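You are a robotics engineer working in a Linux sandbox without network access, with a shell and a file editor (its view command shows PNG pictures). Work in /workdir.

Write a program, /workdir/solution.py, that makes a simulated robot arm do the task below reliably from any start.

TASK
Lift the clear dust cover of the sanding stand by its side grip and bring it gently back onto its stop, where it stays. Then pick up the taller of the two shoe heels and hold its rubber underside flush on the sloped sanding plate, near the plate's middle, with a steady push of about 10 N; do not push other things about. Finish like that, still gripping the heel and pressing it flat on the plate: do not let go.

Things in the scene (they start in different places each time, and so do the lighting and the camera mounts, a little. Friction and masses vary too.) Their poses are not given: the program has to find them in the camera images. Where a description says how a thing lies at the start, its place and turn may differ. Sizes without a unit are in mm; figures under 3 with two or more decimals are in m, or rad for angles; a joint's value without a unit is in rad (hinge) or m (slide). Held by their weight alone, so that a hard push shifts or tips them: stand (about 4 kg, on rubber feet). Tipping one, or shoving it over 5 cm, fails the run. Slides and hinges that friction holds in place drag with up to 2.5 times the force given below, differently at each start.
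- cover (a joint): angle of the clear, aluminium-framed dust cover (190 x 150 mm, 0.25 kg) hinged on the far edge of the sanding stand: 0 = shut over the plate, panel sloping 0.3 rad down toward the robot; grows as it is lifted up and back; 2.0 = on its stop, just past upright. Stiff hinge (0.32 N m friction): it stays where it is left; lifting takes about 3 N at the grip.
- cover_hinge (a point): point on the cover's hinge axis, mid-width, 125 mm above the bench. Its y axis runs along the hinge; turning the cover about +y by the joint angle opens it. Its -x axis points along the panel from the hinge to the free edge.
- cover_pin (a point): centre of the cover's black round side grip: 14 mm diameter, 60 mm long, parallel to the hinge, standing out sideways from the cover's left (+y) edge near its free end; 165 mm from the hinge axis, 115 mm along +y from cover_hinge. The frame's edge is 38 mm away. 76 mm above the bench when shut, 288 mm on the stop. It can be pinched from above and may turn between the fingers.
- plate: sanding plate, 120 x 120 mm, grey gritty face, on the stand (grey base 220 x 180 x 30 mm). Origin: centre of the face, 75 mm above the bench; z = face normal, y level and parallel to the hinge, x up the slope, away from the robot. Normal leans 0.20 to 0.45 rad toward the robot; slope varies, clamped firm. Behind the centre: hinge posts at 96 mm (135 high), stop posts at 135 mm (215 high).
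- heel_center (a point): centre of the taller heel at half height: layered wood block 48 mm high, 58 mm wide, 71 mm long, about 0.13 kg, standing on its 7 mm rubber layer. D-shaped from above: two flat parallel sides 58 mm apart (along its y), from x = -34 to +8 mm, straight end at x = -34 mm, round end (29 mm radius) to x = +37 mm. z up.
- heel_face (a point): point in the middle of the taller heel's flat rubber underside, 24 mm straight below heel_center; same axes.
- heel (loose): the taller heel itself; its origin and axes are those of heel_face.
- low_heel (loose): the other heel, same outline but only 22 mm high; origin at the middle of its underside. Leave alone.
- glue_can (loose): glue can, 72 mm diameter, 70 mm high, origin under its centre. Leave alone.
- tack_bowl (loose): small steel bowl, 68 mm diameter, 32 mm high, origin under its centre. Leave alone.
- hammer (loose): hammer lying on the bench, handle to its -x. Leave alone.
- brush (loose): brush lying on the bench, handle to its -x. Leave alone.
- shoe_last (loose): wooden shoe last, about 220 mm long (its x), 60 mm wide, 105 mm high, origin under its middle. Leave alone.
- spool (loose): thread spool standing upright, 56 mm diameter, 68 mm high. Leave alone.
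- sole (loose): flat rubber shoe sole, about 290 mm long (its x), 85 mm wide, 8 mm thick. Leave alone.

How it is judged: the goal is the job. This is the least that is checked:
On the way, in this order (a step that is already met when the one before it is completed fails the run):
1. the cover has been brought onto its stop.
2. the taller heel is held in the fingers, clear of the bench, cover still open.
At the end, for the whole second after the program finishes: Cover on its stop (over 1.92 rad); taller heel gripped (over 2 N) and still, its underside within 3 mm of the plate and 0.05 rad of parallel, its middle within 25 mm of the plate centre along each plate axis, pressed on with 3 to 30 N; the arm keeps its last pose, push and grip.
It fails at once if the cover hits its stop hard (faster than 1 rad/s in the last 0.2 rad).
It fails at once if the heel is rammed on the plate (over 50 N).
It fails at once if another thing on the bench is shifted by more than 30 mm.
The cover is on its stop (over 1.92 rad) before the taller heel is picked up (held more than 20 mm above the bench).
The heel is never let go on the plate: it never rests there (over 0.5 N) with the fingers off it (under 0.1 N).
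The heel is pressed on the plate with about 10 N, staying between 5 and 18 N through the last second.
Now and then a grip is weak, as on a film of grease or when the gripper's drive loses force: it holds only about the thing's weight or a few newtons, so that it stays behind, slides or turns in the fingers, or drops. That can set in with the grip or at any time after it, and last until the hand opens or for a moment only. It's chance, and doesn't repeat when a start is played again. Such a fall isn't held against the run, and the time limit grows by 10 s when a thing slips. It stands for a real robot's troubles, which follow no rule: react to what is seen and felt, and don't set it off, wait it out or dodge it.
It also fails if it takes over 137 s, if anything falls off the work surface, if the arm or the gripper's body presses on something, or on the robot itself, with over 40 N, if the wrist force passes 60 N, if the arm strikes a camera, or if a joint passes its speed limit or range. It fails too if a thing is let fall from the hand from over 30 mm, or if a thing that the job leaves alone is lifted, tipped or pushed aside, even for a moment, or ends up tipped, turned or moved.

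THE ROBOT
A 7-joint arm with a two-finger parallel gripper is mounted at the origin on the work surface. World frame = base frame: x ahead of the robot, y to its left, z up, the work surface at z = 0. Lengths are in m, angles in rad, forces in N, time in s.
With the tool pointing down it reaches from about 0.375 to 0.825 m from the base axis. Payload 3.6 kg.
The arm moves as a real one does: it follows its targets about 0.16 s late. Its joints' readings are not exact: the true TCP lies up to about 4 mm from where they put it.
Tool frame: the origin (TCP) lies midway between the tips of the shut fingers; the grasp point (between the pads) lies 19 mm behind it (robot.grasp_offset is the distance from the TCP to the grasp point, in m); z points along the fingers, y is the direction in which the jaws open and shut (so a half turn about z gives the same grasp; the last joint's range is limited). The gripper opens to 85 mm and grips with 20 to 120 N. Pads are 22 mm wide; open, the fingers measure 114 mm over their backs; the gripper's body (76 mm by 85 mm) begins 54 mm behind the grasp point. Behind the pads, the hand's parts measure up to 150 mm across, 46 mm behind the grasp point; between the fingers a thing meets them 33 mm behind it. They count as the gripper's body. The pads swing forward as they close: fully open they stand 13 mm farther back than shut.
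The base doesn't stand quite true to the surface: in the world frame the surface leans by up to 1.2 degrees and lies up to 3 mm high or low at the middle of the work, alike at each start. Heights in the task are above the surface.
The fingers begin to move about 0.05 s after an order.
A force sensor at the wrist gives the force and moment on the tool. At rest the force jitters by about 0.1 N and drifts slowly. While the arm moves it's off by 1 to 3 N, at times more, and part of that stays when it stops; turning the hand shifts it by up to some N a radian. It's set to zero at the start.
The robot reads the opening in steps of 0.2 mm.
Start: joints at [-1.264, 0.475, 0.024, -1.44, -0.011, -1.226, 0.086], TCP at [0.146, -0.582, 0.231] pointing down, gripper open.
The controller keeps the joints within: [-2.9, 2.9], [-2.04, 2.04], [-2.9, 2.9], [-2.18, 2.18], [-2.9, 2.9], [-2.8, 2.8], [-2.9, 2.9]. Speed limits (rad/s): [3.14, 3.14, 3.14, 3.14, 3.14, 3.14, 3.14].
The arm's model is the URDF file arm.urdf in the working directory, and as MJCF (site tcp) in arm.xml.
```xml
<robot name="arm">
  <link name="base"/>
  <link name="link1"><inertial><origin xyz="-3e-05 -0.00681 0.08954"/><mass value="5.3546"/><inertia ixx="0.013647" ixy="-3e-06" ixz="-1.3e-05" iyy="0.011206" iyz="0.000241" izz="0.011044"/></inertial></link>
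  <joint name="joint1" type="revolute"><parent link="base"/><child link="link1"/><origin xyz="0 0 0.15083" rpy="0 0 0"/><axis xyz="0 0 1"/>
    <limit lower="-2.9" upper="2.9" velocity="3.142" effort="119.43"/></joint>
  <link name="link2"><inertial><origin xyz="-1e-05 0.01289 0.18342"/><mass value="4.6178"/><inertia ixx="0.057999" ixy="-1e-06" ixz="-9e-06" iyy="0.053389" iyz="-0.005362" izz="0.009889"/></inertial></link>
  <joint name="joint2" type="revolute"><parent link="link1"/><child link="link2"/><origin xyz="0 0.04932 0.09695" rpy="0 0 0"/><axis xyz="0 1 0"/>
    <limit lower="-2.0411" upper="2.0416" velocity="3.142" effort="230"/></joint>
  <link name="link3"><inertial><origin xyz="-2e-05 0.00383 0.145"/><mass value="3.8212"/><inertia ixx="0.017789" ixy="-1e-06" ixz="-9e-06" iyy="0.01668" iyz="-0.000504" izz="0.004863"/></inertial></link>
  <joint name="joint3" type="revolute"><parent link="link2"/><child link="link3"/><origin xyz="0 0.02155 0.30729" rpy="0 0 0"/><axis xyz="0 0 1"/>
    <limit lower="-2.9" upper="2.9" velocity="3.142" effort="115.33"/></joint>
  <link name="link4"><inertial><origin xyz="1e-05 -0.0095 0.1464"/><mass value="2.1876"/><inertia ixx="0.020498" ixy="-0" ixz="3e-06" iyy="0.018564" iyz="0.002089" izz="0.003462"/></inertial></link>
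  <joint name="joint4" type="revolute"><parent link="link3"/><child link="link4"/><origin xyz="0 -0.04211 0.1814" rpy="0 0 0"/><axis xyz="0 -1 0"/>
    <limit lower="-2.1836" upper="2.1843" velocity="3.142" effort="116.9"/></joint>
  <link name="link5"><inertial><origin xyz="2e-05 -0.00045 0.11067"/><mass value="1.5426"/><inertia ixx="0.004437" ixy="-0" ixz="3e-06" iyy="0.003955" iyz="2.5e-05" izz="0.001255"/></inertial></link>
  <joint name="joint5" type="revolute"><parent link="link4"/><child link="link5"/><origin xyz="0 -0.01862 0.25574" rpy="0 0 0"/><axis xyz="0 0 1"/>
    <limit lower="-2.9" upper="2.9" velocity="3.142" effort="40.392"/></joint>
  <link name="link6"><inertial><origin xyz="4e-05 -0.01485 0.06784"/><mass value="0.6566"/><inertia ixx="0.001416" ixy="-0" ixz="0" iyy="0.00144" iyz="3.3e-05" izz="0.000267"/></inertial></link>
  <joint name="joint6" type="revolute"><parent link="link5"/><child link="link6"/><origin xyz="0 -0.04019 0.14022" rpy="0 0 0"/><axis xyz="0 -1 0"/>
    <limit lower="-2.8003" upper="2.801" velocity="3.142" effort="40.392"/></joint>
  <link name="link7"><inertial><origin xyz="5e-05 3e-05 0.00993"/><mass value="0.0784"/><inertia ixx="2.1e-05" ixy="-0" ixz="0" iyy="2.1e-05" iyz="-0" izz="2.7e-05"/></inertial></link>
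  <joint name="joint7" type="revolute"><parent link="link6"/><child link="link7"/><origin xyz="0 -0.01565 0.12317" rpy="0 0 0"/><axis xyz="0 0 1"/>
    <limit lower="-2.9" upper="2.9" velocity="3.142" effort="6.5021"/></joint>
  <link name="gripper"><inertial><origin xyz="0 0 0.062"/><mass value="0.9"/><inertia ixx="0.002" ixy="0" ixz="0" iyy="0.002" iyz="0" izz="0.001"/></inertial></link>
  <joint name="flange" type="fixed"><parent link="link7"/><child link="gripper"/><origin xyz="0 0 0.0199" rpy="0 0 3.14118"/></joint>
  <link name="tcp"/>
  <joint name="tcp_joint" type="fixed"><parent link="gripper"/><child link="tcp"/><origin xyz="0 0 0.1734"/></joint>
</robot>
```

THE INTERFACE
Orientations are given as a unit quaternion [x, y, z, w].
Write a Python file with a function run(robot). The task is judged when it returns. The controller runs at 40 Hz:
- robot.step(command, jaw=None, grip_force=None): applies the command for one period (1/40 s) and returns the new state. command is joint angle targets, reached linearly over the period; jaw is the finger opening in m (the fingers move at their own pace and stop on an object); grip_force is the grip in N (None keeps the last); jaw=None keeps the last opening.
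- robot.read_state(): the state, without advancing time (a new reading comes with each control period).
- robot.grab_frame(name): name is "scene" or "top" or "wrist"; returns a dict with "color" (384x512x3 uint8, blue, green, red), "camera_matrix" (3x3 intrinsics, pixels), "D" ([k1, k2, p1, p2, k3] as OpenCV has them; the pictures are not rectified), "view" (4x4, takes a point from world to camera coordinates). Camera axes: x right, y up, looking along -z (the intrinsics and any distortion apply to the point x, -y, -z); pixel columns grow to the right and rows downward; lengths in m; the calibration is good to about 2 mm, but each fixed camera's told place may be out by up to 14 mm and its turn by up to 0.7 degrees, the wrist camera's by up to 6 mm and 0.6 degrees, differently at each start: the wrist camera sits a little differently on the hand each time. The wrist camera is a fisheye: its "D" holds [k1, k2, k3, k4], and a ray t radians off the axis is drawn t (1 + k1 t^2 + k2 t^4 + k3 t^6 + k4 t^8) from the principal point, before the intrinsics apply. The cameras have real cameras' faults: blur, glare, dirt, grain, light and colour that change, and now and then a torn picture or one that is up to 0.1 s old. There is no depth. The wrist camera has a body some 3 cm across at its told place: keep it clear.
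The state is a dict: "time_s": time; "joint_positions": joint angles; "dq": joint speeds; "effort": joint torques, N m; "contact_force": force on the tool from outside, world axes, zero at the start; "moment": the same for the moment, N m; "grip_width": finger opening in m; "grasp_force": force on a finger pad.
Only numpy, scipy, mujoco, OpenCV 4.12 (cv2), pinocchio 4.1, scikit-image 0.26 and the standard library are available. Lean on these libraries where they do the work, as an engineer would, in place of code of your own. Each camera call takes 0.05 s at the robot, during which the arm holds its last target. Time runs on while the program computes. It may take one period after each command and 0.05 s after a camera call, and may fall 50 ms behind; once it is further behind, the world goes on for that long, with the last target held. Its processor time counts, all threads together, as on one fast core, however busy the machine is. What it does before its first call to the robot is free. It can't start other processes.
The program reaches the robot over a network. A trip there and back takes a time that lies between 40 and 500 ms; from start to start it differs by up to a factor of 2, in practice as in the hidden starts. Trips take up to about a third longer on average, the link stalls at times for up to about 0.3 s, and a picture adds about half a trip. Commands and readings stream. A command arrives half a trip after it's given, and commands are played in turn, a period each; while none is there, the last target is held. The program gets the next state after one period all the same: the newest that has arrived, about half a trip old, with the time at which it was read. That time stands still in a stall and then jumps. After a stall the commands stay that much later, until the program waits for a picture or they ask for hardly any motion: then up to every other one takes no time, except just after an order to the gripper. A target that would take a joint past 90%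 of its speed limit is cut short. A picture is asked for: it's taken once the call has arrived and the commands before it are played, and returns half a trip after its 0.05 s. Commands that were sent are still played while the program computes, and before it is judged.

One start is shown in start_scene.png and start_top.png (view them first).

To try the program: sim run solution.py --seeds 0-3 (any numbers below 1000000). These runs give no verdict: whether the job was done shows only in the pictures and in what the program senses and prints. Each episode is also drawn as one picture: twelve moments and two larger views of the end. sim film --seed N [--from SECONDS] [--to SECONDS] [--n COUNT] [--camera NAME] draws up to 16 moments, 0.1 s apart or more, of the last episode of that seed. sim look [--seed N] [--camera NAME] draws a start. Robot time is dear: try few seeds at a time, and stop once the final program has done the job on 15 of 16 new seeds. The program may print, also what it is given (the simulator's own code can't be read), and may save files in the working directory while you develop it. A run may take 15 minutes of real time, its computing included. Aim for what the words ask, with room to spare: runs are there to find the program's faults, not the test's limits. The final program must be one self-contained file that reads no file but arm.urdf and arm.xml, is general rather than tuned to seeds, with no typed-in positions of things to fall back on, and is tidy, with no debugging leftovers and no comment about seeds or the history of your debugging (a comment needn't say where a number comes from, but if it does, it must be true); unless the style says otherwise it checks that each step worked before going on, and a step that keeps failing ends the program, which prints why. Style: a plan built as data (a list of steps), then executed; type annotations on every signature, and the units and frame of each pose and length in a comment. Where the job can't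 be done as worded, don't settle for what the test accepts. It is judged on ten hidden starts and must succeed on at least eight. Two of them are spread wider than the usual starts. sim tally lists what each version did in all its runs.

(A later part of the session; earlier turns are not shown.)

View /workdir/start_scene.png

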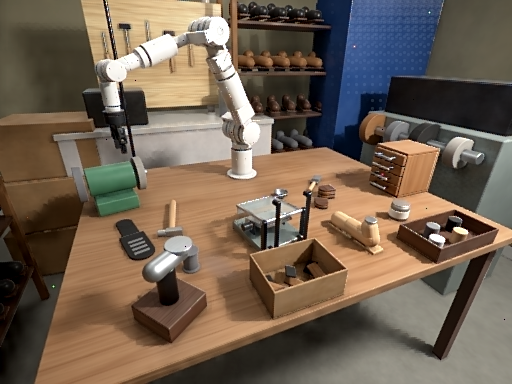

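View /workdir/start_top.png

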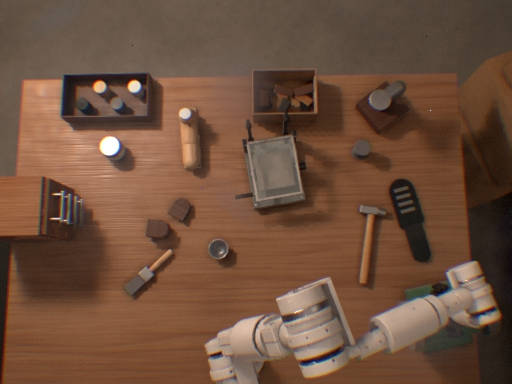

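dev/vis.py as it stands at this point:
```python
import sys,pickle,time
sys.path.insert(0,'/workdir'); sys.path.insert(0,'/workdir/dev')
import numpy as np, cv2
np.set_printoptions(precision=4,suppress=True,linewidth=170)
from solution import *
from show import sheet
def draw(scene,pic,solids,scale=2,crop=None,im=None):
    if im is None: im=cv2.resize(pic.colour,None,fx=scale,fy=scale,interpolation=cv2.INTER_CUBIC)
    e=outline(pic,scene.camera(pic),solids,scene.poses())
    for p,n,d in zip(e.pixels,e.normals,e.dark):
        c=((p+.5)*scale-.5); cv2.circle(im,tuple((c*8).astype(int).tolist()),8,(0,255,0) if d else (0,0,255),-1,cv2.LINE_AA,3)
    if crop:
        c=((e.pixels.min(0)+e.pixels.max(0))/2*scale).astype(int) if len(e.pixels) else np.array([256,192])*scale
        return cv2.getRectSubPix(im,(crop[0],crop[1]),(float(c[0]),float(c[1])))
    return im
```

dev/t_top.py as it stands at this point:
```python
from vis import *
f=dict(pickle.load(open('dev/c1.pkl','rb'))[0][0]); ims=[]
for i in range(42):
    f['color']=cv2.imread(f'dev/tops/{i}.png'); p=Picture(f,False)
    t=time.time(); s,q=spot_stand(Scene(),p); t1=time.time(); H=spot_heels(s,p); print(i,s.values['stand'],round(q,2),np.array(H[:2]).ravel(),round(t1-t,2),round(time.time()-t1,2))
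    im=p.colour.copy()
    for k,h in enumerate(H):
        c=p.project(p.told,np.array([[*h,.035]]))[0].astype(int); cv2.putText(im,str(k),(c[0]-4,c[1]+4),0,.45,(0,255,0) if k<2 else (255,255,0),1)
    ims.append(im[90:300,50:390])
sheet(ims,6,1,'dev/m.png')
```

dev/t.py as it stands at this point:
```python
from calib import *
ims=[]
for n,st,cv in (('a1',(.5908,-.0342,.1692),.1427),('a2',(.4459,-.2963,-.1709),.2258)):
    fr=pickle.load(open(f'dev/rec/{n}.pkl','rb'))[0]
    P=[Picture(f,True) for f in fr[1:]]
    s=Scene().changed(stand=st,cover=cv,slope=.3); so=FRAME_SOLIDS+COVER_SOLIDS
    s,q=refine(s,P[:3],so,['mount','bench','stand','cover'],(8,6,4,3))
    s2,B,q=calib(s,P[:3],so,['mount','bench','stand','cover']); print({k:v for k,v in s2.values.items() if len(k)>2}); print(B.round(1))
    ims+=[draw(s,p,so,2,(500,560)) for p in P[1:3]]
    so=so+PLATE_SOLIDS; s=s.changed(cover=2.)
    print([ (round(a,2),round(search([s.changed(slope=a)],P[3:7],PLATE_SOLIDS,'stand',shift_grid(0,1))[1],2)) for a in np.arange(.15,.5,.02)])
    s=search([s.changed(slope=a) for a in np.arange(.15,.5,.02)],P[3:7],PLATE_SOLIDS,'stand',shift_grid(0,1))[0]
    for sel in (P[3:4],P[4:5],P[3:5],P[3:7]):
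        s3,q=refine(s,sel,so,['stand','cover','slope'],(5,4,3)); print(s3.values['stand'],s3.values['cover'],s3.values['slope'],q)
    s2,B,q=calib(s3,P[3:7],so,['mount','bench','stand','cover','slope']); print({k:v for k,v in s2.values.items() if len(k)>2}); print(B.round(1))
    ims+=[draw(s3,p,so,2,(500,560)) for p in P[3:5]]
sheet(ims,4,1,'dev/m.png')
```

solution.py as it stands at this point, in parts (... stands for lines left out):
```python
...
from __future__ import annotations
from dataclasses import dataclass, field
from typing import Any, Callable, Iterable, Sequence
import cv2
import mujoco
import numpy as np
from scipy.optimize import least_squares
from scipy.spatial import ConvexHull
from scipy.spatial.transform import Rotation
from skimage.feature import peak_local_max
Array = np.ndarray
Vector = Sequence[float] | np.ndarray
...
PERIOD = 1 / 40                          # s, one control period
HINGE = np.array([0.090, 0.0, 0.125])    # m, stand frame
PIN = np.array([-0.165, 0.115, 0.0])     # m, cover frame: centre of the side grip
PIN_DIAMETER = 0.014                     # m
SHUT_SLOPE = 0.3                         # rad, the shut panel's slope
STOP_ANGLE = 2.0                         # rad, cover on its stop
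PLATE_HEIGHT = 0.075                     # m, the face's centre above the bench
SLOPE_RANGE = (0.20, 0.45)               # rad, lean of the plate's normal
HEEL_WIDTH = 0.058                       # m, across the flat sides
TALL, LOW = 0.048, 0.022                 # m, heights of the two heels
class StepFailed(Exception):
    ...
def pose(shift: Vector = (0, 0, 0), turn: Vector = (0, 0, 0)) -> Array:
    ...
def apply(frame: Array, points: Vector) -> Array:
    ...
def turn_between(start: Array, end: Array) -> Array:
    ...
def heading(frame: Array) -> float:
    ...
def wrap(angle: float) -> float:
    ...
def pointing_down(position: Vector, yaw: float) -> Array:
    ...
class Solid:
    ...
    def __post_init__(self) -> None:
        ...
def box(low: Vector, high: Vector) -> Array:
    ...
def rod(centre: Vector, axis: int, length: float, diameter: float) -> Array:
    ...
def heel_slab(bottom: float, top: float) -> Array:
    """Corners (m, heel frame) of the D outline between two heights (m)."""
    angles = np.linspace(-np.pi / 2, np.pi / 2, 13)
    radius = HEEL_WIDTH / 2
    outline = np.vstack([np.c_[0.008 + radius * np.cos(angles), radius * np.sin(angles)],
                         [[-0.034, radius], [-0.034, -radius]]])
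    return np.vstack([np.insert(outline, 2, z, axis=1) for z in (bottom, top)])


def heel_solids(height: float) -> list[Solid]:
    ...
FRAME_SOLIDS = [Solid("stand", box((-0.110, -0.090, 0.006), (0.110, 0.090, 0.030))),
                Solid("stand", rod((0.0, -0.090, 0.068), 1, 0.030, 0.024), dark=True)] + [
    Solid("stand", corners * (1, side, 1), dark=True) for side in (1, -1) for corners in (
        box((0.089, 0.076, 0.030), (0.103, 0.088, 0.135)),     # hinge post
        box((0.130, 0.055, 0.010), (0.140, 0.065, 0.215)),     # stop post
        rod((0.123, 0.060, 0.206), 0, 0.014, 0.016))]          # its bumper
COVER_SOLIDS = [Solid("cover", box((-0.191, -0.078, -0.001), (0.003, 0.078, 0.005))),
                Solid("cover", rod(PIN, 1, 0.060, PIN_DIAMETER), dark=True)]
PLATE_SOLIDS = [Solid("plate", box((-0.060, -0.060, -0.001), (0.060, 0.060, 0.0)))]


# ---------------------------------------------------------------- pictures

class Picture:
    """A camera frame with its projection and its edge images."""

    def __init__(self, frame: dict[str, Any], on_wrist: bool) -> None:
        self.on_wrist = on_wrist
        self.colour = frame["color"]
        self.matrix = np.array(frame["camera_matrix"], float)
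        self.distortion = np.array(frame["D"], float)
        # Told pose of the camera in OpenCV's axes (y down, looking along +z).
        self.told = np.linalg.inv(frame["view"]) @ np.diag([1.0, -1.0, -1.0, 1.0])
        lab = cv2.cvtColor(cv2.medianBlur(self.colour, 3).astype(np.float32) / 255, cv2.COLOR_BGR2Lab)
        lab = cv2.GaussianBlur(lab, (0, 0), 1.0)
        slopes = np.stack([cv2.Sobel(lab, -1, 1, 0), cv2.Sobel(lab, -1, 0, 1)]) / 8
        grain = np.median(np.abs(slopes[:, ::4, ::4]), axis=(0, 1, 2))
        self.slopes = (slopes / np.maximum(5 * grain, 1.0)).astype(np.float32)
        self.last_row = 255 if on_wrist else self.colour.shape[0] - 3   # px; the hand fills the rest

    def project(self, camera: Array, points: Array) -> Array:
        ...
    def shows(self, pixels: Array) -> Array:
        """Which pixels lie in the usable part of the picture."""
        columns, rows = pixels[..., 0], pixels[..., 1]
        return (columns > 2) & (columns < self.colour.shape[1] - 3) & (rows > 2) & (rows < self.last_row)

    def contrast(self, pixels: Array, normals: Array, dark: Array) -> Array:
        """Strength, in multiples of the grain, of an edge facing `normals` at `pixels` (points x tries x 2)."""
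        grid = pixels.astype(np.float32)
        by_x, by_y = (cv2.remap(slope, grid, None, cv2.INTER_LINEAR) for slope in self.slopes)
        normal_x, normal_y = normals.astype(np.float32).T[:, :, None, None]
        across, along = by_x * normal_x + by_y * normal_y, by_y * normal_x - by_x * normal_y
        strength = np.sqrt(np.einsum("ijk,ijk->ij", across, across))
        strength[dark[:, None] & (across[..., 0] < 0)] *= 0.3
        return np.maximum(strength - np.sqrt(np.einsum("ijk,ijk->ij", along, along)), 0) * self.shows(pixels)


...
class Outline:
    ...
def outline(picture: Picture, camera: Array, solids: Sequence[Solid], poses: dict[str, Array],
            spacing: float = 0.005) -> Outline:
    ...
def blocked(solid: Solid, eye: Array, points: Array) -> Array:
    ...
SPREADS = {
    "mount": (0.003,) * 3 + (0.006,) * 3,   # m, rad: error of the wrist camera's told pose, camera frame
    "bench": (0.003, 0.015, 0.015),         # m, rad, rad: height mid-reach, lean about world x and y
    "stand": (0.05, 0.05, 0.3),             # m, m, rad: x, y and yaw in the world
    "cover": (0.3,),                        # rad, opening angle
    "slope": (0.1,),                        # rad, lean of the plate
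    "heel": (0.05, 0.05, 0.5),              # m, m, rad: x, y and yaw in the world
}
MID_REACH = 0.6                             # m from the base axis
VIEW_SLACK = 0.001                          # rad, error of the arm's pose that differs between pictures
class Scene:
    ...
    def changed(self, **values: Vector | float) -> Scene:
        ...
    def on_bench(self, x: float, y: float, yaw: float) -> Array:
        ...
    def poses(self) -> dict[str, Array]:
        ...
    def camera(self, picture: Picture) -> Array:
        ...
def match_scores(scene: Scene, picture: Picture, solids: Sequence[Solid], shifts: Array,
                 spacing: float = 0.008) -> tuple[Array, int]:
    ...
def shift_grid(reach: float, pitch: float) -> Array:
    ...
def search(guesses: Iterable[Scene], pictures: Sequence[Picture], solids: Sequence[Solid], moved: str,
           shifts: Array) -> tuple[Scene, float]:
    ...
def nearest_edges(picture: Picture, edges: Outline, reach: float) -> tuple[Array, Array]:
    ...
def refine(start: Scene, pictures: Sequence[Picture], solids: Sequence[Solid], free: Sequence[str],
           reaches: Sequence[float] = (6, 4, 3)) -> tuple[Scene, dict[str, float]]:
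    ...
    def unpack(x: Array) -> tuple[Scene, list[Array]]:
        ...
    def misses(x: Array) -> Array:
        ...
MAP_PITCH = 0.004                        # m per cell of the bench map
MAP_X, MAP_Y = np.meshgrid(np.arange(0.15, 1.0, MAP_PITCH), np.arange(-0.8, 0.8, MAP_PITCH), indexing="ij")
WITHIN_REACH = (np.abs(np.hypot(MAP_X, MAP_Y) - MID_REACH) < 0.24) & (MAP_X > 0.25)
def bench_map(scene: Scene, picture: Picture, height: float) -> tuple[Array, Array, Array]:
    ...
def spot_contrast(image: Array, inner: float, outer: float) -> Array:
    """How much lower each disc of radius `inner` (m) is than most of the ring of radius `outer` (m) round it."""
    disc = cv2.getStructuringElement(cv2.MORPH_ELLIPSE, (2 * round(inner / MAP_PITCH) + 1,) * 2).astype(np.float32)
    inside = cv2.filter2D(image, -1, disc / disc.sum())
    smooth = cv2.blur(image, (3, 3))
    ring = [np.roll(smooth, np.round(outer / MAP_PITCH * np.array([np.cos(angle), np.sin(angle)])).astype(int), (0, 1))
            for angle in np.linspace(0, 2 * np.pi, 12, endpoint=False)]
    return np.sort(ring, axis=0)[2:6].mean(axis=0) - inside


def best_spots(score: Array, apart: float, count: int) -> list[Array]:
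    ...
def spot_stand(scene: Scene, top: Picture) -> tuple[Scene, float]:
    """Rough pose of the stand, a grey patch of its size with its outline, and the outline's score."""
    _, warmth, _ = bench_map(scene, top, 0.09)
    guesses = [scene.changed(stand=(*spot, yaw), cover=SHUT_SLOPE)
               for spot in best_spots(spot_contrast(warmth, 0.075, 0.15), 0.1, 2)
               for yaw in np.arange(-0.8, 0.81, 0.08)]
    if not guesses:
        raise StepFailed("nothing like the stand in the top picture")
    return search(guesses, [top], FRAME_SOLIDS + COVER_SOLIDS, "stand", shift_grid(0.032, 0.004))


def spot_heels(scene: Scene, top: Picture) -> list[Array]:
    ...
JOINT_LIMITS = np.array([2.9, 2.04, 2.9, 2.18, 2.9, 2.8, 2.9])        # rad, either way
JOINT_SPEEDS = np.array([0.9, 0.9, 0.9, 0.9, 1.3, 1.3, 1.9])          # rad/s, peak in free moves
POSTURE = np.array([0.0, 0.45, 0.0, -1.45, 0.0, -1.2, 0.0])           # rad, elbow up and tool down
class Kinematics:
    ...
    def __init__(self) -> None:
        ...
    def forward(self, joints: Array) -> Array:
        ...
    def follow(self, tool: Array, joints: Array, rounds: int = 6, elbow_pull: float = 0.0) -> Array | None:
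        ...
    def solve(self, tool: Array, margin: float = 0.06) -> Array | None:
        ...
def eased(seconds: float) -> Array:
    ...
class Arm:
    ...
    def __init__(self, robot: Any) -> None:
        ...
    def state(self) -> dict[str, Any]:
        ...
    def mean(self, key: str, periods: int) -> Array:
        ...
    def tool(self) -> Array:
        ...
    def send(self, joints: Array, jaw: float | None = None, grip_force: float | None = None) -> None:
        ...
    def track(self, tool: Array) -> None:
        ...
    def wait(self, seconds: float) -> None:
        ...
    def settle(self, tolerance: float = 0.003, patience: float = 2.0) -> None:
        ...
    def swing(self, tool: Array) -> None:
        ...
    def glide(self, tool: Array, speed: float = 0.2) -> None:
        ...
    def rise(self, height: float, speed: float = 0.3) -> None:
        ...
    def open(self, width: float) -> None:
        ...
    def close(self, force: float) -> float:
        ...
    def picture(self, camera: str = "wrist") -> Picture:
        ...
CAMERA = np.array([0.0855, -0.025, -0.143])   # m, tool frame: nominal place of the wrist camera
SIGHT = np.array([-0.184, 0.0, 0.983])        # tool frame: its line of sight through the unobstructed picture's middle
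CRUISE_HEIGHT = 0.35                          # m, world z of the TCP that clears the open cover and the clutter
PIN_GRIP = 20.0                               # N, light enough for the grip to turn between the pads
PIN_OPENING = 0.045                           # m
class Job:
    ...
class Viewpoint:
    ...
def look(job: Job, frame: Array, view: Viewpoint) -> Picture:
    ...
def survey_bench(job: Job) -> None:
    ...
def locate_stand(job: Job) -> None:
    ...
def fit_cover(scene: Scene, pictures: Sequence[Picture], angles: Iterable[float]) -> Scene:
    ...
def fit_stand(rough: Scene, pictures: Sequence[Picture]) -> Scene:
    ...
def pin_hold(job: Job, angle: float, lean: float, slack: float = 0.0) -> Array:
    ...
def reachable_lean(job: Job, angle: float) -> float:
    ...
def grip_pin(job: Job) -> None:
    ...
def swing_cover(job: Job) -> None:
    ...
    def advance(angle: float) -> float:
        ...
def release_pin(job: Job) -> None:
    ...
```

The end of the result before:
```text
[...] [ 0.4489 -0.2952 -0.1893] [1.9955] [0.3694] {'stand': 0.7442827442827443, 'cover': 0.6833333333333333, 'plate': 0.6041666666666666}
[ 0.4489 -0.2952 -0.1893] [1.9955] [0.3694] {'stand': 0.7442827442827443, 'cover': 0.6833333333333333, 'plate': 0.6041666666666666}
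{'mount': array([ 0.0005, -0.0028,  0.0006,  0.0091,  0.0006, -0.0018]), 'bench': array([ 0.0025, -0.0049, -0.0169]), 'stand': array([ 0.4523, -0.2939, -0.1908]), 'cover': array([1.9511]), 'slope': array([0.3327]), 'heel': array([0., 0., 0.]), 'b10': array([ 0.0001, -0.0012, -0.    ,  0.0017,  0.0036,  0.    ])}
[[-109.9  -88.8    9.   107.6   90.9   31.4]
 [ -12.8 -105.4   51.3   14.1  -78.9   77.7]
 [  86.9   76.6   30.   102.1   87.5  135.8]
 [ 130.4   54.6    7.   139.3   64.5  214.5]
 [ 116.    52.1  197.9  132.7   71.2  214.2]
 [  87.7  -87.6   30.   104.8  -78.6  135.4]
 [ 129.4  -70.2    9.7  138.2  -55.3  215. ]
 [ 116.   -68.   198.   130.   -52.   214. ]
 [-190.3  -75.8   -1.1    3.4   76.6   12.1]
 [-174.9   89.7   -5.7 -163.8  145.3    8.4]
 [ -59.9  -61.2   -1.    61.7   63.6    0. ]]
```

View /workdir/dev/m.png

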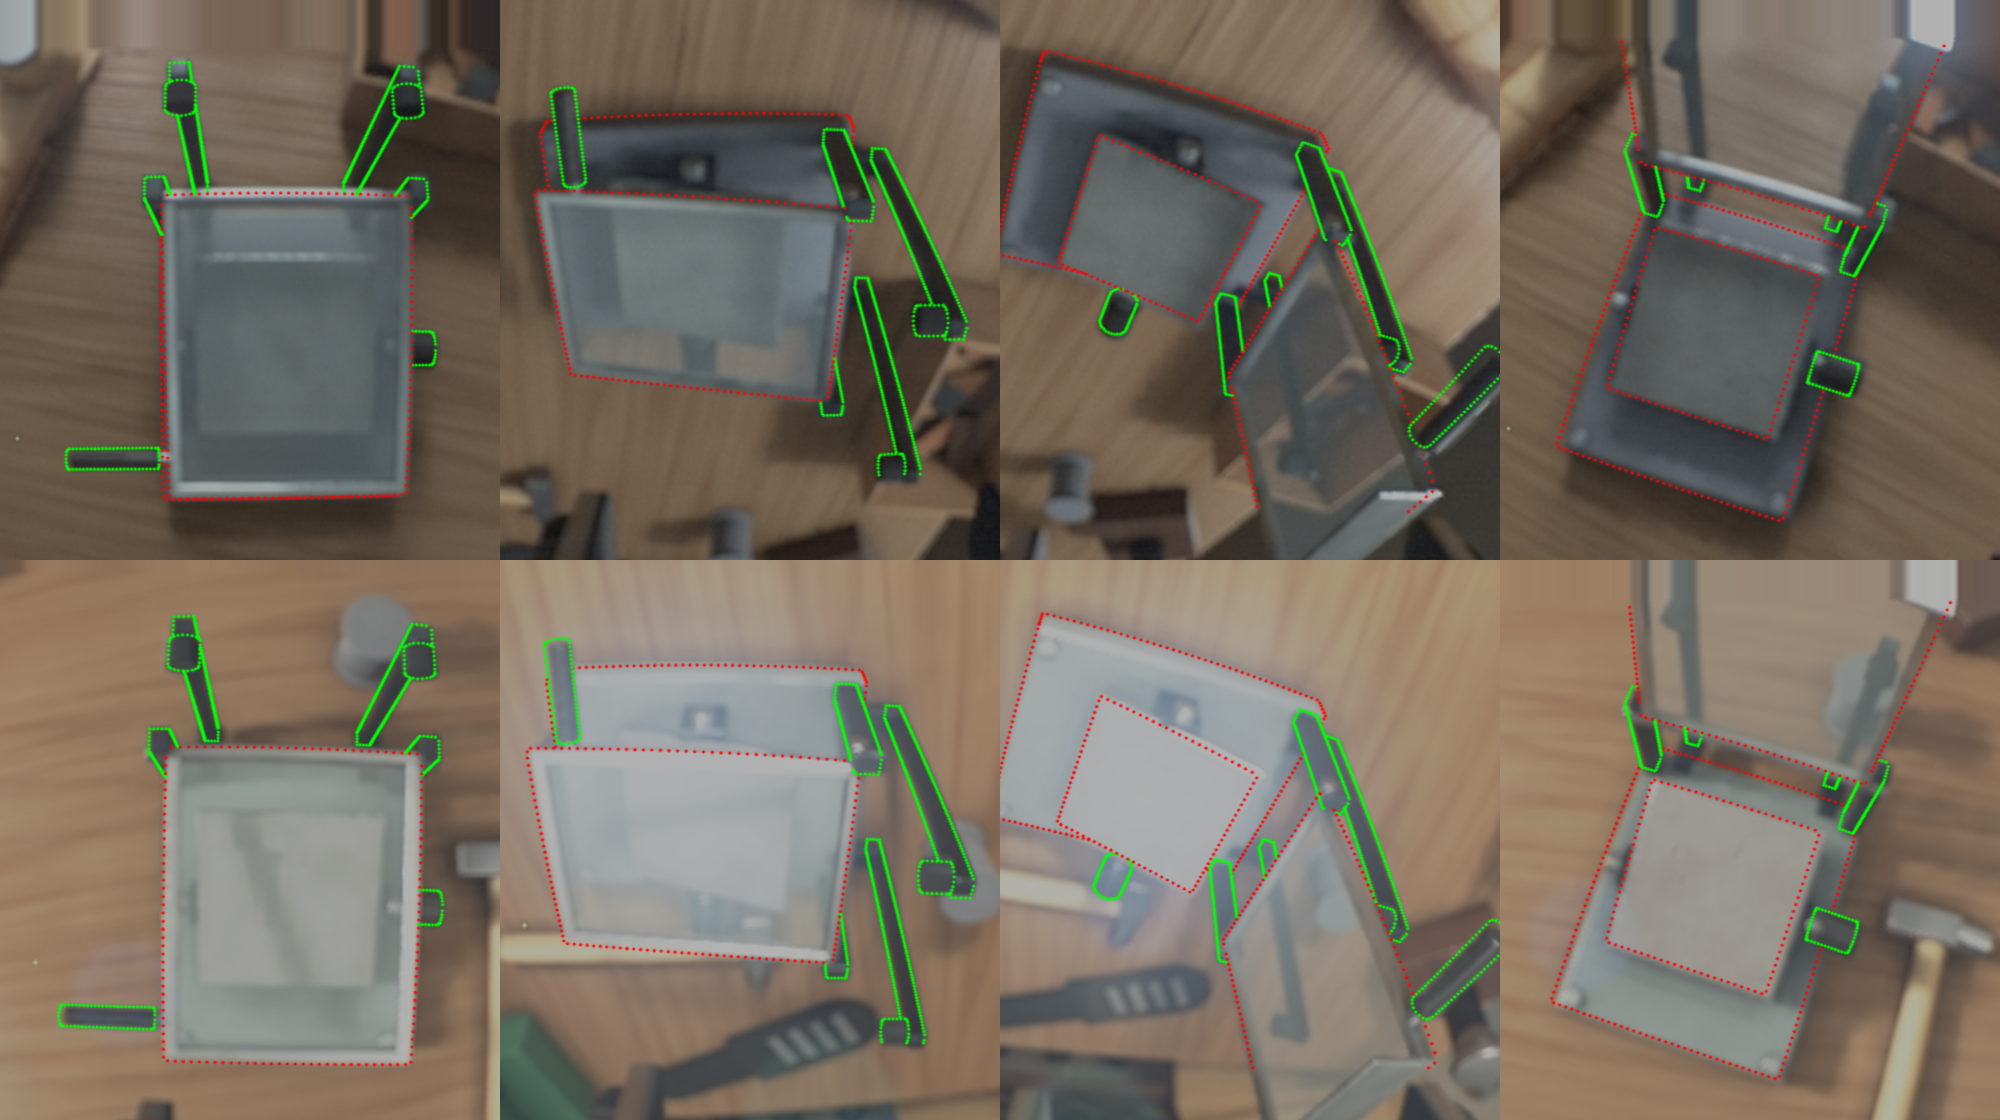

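```bash
cd /workdir && cat > src/c_find.py <<'E'
# ---------------------------------------------------------------- finding things on the bench

class BenchMap:
    """A picture laid out on a square grid parallel to the bench; rows run along world x, columns along world y."""

    def __init__(self, scene: Scene, picture: Picture, centre: Vector, half_side: float, pitch: float,
                 height: float) -> None:
        """`centre` is world x, y; `height` is above the bench; all lengths in m."""
        self.pitch = pitch
        cells = 4 * round(half_side / pitch / 2)
        steps = pitch * (np.arange(cells) - (cells - 1) / 2)
        self.xy = np.stack(np.meshgrid(steps, steps, indexing="ij"), axis=-1) + centre
        nodes = cv2.resize(self.xy - centre, None, fx=0.25, fy=0.25, interpolation=cv2.INTER_AREA)
        points = apply(scene.on_bench(*centre, 0), np.insert(nodes.reshape(-1, 2), 2, height, axis=1))
        pixels = picture.project(scene.camera(picture), points).reshape(nodes.shape).astype(np.float32)
        pixels = cv2.resize(pixels, (cells, cells))
        self.seen = picture.shows(pixels)
        self.colour = cv2.remap(cv2.GaussianBlur(picture.colour, (0, 0), 1.0), pixels, None, cv2.INTER_LINEAR,
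                                borderMode=cv2.BORDER_REPLICATE)
        blue, green, red = np.log(self.colour.astype(np.float32) + 10).transpose(2, 0, 1)
        self.brightness, self.warmth, self.yellowness = (green + red) / 2, red - blue, green - (red + blue) / 2
        self.in_reach = (np.abs(np.linalg.norm(self.xy, axis=-1) - MID_REACH) < 0.25) & (self.xy[..., 0] > 0.2)

    def dip(self, image: Array, inner: float, outer: float) -> Array:
        """How much lower each disc of radius `inner` (m) is than most of the ring of radius `outer` (m) round it."""
        disc = cv2.getStructuringElement(cv2.MORPH_ELLIPSE, (2 * round(inner / self.pitch) + 1,) * 2)
        smooth = cv2.blur(image, (3, 3))
        ring = [np.roll(smooth, [round(outer / self.pitch * part) for part in (np.cos(angle), np.sin(angle))], (0, 1))
                for angle in np.linspace(0, 2 * np.pi, 12, endpoint=False)]
        return np.sort(ring, axis=0)[3:8].mean(axis=0) - cv2.filter2D(image, -1, disc / disc.sum())

    def heel_colour(self) -> Array:
        """How much (0 to 1) each place looks like a heel: darker and redder than the bench, and not grey."""
        brown = cv2.blur(self.warmth, (9, 9)) / np.median(self.warmth[self.in_reach & self.seen])
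        darker = self.dip(self.brightness, 0.02, 0.056) / 0.2
        redder = self.dip(self.yellowness, 0.02, 0.056) / 0.04
        return (np.tanh(np.maximum(darker + 0.1, 0)) * np.tanh(np.maximum(redder + 0.1, 0))
                * np.clip((brown - 0.25) / 0.25, 0, 1) * self.seen)

    def edges(self, directions: int) -> Array:
        """Edge evidence (0 to 1) for each of `directions` normals spread over half a turn from world x."""
        slopes = colour_slopes(self.colour)
        layers = []
        for angle in np.linspace(0, np.pi, directions, endpoint=False):
            cos, sin = float(np.cos(angle)), float(np.sin(angle))
            across, along = slopes[1] * cos + slopes[0] * sin, slopes[0] * cos - slopes[1] * sin
            strength = np.maximum(magnitude(across) - magnitude(along), 0)
            layers.append(strength / (strength + 1) * self.seen)
        return np.array(layers)

    def peaks(self, score: Array, apart: float, count: int) -> list[tuple[int, int]]:
        """Cells of the highest peaks within the arm's reach, at least `apart` (m) from each other."""
        found = peak_local_max(score * self.in_reach, min_distance=round(apart / self.pitch), threshold_abs=0,
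                               num_peaks=count, exclude_border=False)
        return [tuple(cell) for cell in found]


def spot_stand(scene: Scene, top: Picture) -> tuple[Scene, float]:
    """Rough pose of the stand, a grey patch of its size with its outline, and the outline's score."""
    view = BenchMap(scene, top, (MID_REACH, 0), 0.8, 0.005, 0.09)
    guesses = [scene.changed(stand=(*view.xy[cell], yaw), cover=SHUT_SLOPE)
               for cell in view.peaks(view.dip(view.warmth, 0.075, 0.15), 0.1, 2)
               for yaw in np.arange(-0.8, 0.81, 0.08)]
    if not guesses:
        raise StepFailed("nothing like the stand in the top picture")
    return search(guesses, [top], FRAME_SOLIDS + COVER_SOLIDS, "stand", shift_grid(0.032, 0.004))


def heel_areas(scene: Scene, top: Picture) -> list[Array]:
    """World x, y (m) of the areas with the most heel-coloured spots, best first."""
    view = BenchMap(scene, top, (MID_REACH, 0), 0.8, 0.005, TALL)
    spots = view.heel_colour() ** 2 * (np.abs(np.linalg.norm(view.xy, axis=-1) - MID_REACH) < 0.18)
    spots *= np.linalg.norm(view.xy - scene.values["stand"][:2], axis=-1) > 0.13
    return [view.xy[cell] for cell in view.peaks(cv2.GaussianBlur(spots, (0, 0), 0.11 / view.pitch), 0.15, 3)]


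def heel_guesses(scene: Scene, pictures: Sequence[Picture], centre: Vector) -> list[Scene]:
    """Places round `centre` (m, world x, y) where the pictures agree on a heel-coloured D at the taller heel's height."""
    views = [BenchMap(scene, picture, centre, 0.3, 0.0025, TALL) for picture in pictures]
    witnesses = np.maximum(np.sum([view.seen for view in views], axis=0), 2).astype(np.float32)
    edges = np.sum([view.edges(8) for view in views], axis=0) / witnesses
    colour = np.sum([view.heel_colour() for view in views], axis=0) / witnesses
    ring = heel_slab(0, 0)[:15, :2]
    sides = np.roll(ring, -1, axis=0) - ring
    points, normals = zip(*[(start + share * side, np.arctan2(side[1], side[0]) + np.pi / 2)
                            for start, side in zip(ring, sides)
                            for count in [round(np.linalg.norm(side) / 0.007)]
                            for share in (np.arange(count) + 0.5) / count])
    yaws = np.linspace(-np.pi, np.pi, 36, endpoint=False)
    scores = np.zeros((len(yaws), *colour.shape), np.float32)
    for score, yaw in zip(scores, yaws):
        cells = np.round(np.array(points) @ pose(turn=(0, 0, yaw))[:2, :2].T / views[0].pitch).astype(int)
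        for cell, normal in zip(cells, normals):
            score += np.roll(edges[round((normal + yaw) / np.pi * 8) % 8], -cell, (0, 1)) / len(points)
    merit = scores.max(axis=0) + 0.25 * cv2.dilate(colour, np.ones((7, 7), np.uint8))
    print([(views[0].xy[c], round(merit[c],2), round(colour[c],2)) for c in views[0].peaks(merit, 0.04, 4)])
    return [scene.changed(heel=(*views[0].xy[cell], yaws[scores[:, cell[0], cell[1]].argmax()]))
            for cell in views[0].peaks(merit, 0.04, 4)]


def fit_heel(guess: Scene, pictures: Sequence[Picture], height: float, reach: float) -> tuple[Scene, float]:
    """Best pose within `reach` (m) of the guess for a heel of `height` (m), and its edge score (0 to 1)."""
    solids = heel_solids(height)
    turned = [guess.changed(heel=guess.values["heel"] + (0, 0, turn)) for turn in np.arange(4) * np.pi / 2]
    fits = []
    for start in turned:
        scene, _ = search([start], pictures, solids, "heel", shift_grid(reach, 0.002))
        scene, _ = refine(scene, pictures, solids, ["heel"], (4, 2.5))
        fits.append(search([scene], pictures, solids, "heel", shift_grid(0.001, 0.001)))
    return max(fits, key=lambda fit: fit[1])


E
python3 - <<'E'
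s=open('/workdir/src/b_vision.py').read()
a=s.index("        lab = cv2.cvtColor(cv2.medianBlur"); b=s.index("        self.last_row")
s=s[:a]+"        self.slopes = colour_slopes(cv2.medianBlur(self.colour, 3))\n"+s[b:]
s=s.replace('''class Picture:''','''def colour_slopes(colour: Array) -> Array:
    """Lab gradients of a picture along its columns and its rows, scaled so that a faint edge gives about 1."""
    lab = cv2.GaussianBlur(cv2.cvtColor(colour.astype(np.float32) / 255, cv2.COLOR_BGR2Lab), (0, 0), 1.0)
    slopes = np.stack([cv2.Sobel(lab, -1, 1, 0), cv2.Sobel(lab, -1, 0, 1)]) / 8
    grain = np.median(np.abs(slopes[:, ::4, ::4]), axis=(0, 1, 2))
    return (slopes / np.maximum(5 * grain, (1.0, 0.5, 0.5))).astype(np.float32)


def magnitude(vectors: Array) -> Array:
    """Length along the last axis."""
    return np.sqrt(np.einsum("...k,...k->...", vectors, vectors))


class Picture:''')
s=s.replace('np.sqrt(np.einsum("ijk,ijk->ij", across, across))','magnitude(across)').replace('np.sqrt(np.einsum("ijk,ijk->ij", along, along))','magnitude(along)')
s=s.replace("Strength, in multiples of the grain, of an edge","Strength of an edge")
s=s.replace("[[-0.034, radius], [-0.034, -radius]]","[[-0.034, radius], [-0.034, -radius]]")
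open('/workdir/src/b_vision.py','w').write(s)
E
cat src/*.py > solution.py
cat > dev/t_top.py <<'E'
from vis import *
f=dict(pickle.load(open('dev/c1.pkl','rb'))[0][0]); ims=[]
for i in range(42):
    f['color']=cv2.imread(f'dev/tops/{i}.png'); p=Picture(f,False)
    t=time.time(); s,q=spot_stand(Scene(),p); t1=time.time(); H=heel_areas(s,p); print(i,s.values['stand'],round(q,2),np.array(H).ravel(),round(t1-t,2),round(time.time()-t1,2))
E
python3 dev/t_top.py
cat > dev/t.py <<'E'
from vis import *
ims=[]
for n,st,cv in (('a1',(.5908,-.0342,.1692),.1427),('a2',(.4459,-.2963,-.1709),.2258),('../c1',(.55,-.119,-.2),.28)):
    fr=pickle.load(open(f'dev/rec/{n}.pkl','rb'))[0]
    P=[Picture(f,True) for f in fr if f['name']=='wrist']
    s=Scene().changed(stand=st,cover=cv,slope=.3); so=FRAME_SOLIDS+COVER_SOLIDS
    s,q=refine(s,P[:3] if n[0]=='a' else P[:7],so,['mount','bench','stand','cover'],(8,6,4,3))
    Q=P[5:7] if n[0]=='a' else P[8:10]
    t=time.time(); G=heel_guesses(s,Q,(.53,.28)); print(time.time()-t)
    for k,g in enumerate(G):
        t=time.time(); a,sa=fit_heel(g,Q,TALL,.008); b,sb=fit_heel(g,Q,LOW,.024); print(g.values['heel'],a.values['heel'],round(sa,2),round(sb,2),time.time()-t)
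        if k<2: ims+=[draw(a if sa>sb else b,p,heel_solids(TALL if sa>sb else LOW),4,(400,400)) for p in Q]
sheet(ims,4,1,'dev/m.png')
E
python3 dev/t.py | sed 's/np.float..//g'
```

View /workdir/dev/m.png

```text
0 [ 0.5565 -0.1185 -0.16  ] 0.62 [ 0.5425  0.3175  0.4575 -0.5875  0.2025 -0.7975] 0.38 0.04
1 [ 0.5855 -0.0365  0.16  ] 0.65 [ 0.5325  0.2925  0.5075 -0.5025] 0.29 0.04
2 [ 0.4315 -0.2875 -0.16  ] 0.36 [ 0.4075 -0.5925  0.4875  0.2375] 0.37 0.04
3 [ 0.5485 -0.3075 -0.    ] 0.65 [ 0.5125  0.1175  0.4775  0.5325  0.3875 -0.5725] 0.36 0.04
4 [ 0.5495 -0.1265 -0.16  ] 0.64 [ 0.5175  0.3325  0.4625 -0.5325  0.2025 -0.7525] 0.37 0.04
5 [ 0.5575 -0.0235 -0.08  ] 0.72 [ 0.5625  0.1875  0.4775 -0.4875  0.2025 -0.4675] 0.36 0.04
6 [ 0.5445 -0.1945 -0.08  ] 0.5 [ 0.4525  0.4925  0.4125 -0.5925] 0.37 0.04
7 [ 0.4855 -0.0605 -0.16  ] 0.67 [ 0.4875  0.2175  0.4575  0.5575  0.4025 -0.5725] 0.36 0.04
8 [ 0.5565 -0.0825  0.08  ] 0.66 [ 0.5375  0.2325  0.3775 -0.5675] 0.38 0.04
9 [ 0.5805 -0.1555  0.08  ] 0.53 [ 0.5425  0.2125  0.4575 -0.5725  0.2025 -0.7975] 0.37 0.04
10 [ 0.5655 -0.1645 -0.16  ] 0.6 [ 0.5675  0.2675  0.4625 -0.5375  0.7025 -0.1775] 0.37 0.04
11 [ 0.2905  0.7865 -0.4   ] 0.34 [ 0.6125  0.1725  0.4225 -0.4425] 0.29 0.04
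12 [ 0.5565 -0.0925 -0.16  ] 0.7 [ 0.5375  0.3125  0.3675 -0.6025] 0.38 0.04
13 [ 0.5555 -0.1845 -0.08  ] 0.56 [ 0.7025  0.1175  0.6775 -0.2125  0.2025 -0.7975] 0.37 0.04
14 [ 0.5705 -0.2835  0.08  ] 0.61 [ 0.5325  0.2675  0.6125 -0.4025  0.2025 -0.7125] 0.37 0.04
15 [ 0.5935 -0.1815 -0.24  ] 0.66 [ 0.5525  0.1575  0.4425  0.4025  0.2025 -0.7975] 0.29 0.04
16 [ 0.5065 -0.1435 -0.08  ] 0.55 [ 0.4675  0.2075  0.4425  0.5425  0.2025 -0.7975] 0.3 0.04
17 [ 0.5845 -0.1675 -0.16  ] 0.46 [ 0.4675  0.2275  0.3575 -0.6275] 0.36 0.04
18 [ 0.5335 -0.2115 -0.24  ] 0.63 [ 0.5875  0.3275  0.4475 -0.5875] 0.37 0.04
19 [ 0.5475 -0.1045 -0.16  ] 0.69 [ 0.4975  0.1975  0.4275  0.5775  0.4275 -0.5475] 0.37 0.04
20 [ 0.5095 -0.2675 -0.    ] 0.62 [ 0.5525  0.2675  0.4325 -0.5425] 0.37 0.04
21 [ 0.5065 -0.1055 -0.16  ] 0.69 [ 0.4875  0.2825  0.4325 -0.5775] 0.37 0.04
22 [ 0.5815 -0.1985  0.08  ] 0.63 [ 0.5875  0.2675  0.3675 -0.6225] 0.36 0.04
23 [ 0.5515 -0.2475 -0.16  ] 0.62 [ 0.5425  0.2175  0.4775  0.5375  0.2025 -0.7425] 0.36 0.04
24 [ 0.4985 -0.2415 -0.    ] 0.65 [ 0.5075  0.1675  0.4475  0.5675  0.4825 -0.5525] 0.37 0.04
25 [ 0.5775 -0.3175 -0.    ] 0.57 [ 0.5725  0.2075  0.2025 -0.7075] 0.27 0.04
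26 [ 0.6175 -0.1695  0.08  ] 0.6 [ 0.5875  0.2625  0.4025 -0.5625] 0.38 0.04
27 [ 0.5095 -0.2915 -0.08  ] 0.63 [ 0.4725  0.5475  0.5475  0.3025  0.6475 -0.2825] 0.37 0.04
28 [ 0.4655 -0.0945 -0.16  ] 0.58 [ 0.4325  0.5475  0.4425 -0.5725] 0.3 0.04
29 [ 0.5345 -0.2585 -0.08  ] 0.61 [ 0.4675  0.1825  0.4275  0.5975  0.2025 -0.7975] 0.37 0.04
30 [ 0.6105 -0.0775  0.08  ] 0.64 [ 0.4875  0.2125  0.4125 -0.5925] 0.38 0.04
31 [ 0.5585 -0.1735 -0.08  ] 0.51 [ 0.4625  0.2475  0.4325 -0.5625] 0.37 0.04
32 [ 0.5735 -0.0575 -0.    ] 0.5 [ 0.5675  0.2375  0.4275  0.5725  0.2025 -0.7975] 0.37 0.04
33 [ 0.6315 -0.1795 -0.16  ] 0.61 [ 0.5575  0.2775  0.3725 -0.5925] 0.37 0.04
34 [ 0.5995 -0.1125 -0.    ] 0.54 [ 0.5625  0.1225  0.5125  0.4275  0.3775 -0.5825] 0.36 0.04
35 [ 0.5555 -0.2615  0.16  ] 0.69 [ 0.5275  0.2375  0.4225 -0.5475  0.6825 -0.2075] 0.36 0.04
36 [ 0.5865 -0.2035 -0.08  ] 0.45 [ 0.5475  0.2575  0.4275 -0.5525] 0.37 0.04
37 [ 0.5255 -0.2365  0.08  ] 0.62 [ 0.4275  0.5175  0.2025 -0.7975  0.4075 -0.5675] 0.36 0.04
38 [ 0.5225 -0.3165 -0.    ] 0.71 [ 0.5075  0.3475  0.2025 -0.7975  0.6575 -0.2975] 0.36 0.04
39 [ 0.5675 -0.0715 -0.08  ] 0.61 [ 0.5575  0.2175  0.4175 -0.5575] 0.36 0.04
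40 [ 0.5785 -0.1345 -0.16  ] 0.66 [ 0.4675  0.2325  0.4325 -0.6125] 0.37 0.04
41 [ 0.5445 -0.0335  0.16  ] 0.64 [ 0.4325  0.5825  0.5475  0.2925  0.2025 -0.7975] 0.37 0.04
[(array([0.5162, 0.3438]), (0.82), (0.84)), (array([0.5338, 0.2513]), (0.8), (0.72)), (array([0.6863, 0.4313]), (0.65), (0.0)), (array([0.6038, 0.2338]), (0.64), (0.77))]
0.11948895454406738
[0.5162 0.3438 0.1745] [0.5172 0.3468 0.2253] 0.49 0.54 0.13096284866333008
[ 0.5338  0.2513 -2.4435] [ 0.5352  0.2517 -2.4006] 0.42 0.33 0.12964105606079102
[ 0.6863  0.4313 -3.1416] [ 0.6836  0.4315 -3.0932] 0.35 0.31 0.13154292106628418
[ 0.6038  0.2338 -2.9671] [ 0.6036  0.2362 -3.0322] 0.28 0.32 0.13087821006774902
[(array([0.4463, 0.1863]), (0.82), (0.79)), (array([0.6638, 0.3513]), (0.72), (0.71)), (array([0.6838, 0.4113]), (0.7), (0.0)), (array([0.3813, 0.0838]), (0.64), (0.0))]
0.11512279510498047
[ 0.4463  0.1863 -1.2217] [ 0.4456  0.1865 -1.27  ] 0.42 0.4 0.13571500778198242
[ 0.6638  0.3513 -1.9199] [ 0.6573  0.3519 -2.009 ] 0.34 0.46 0.13332343101501465
[0.6838 0.4113 1.5708] [0.6788 0.4061 6.1355] 0.36 0.31 0.13546276092529297
[ 0.3813  0.0838 -1.5708] [0.3806 0.0737 1.5738] 0.41 0.48 0.1337413787841797
[(array([0.4888, 0.2988]), (0.86), (0.67)), (array([0.5913, 0.3813]), (0.7), (0.62)), (array([0.5588, 0.5788]), (0.62), (0.82)), (array([0.4838, 0.5763]), (0.58), (0.7))]
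0.12083005905151367
[ 0.4888  0.2988 -0.6981] [ 0.4885  0.2982 -0.7417] 0.47 0.42 0.1750352382659912
[ 0.5913  0.3813 -1.0472] [ 0.5934  0.3805 -0.9422] 0.4 0.46 0.1924898624420166
[ 0.5588  0.5788 -1.7453] [0.5628 0.5709 3.0202] 0.21 0.24 0.19021821022033691
[ 0.4838  0.5763 -0.5236] [ 0.4814  0.5762 -0.4452] 0.22 0.24 0.14155054092407227
```

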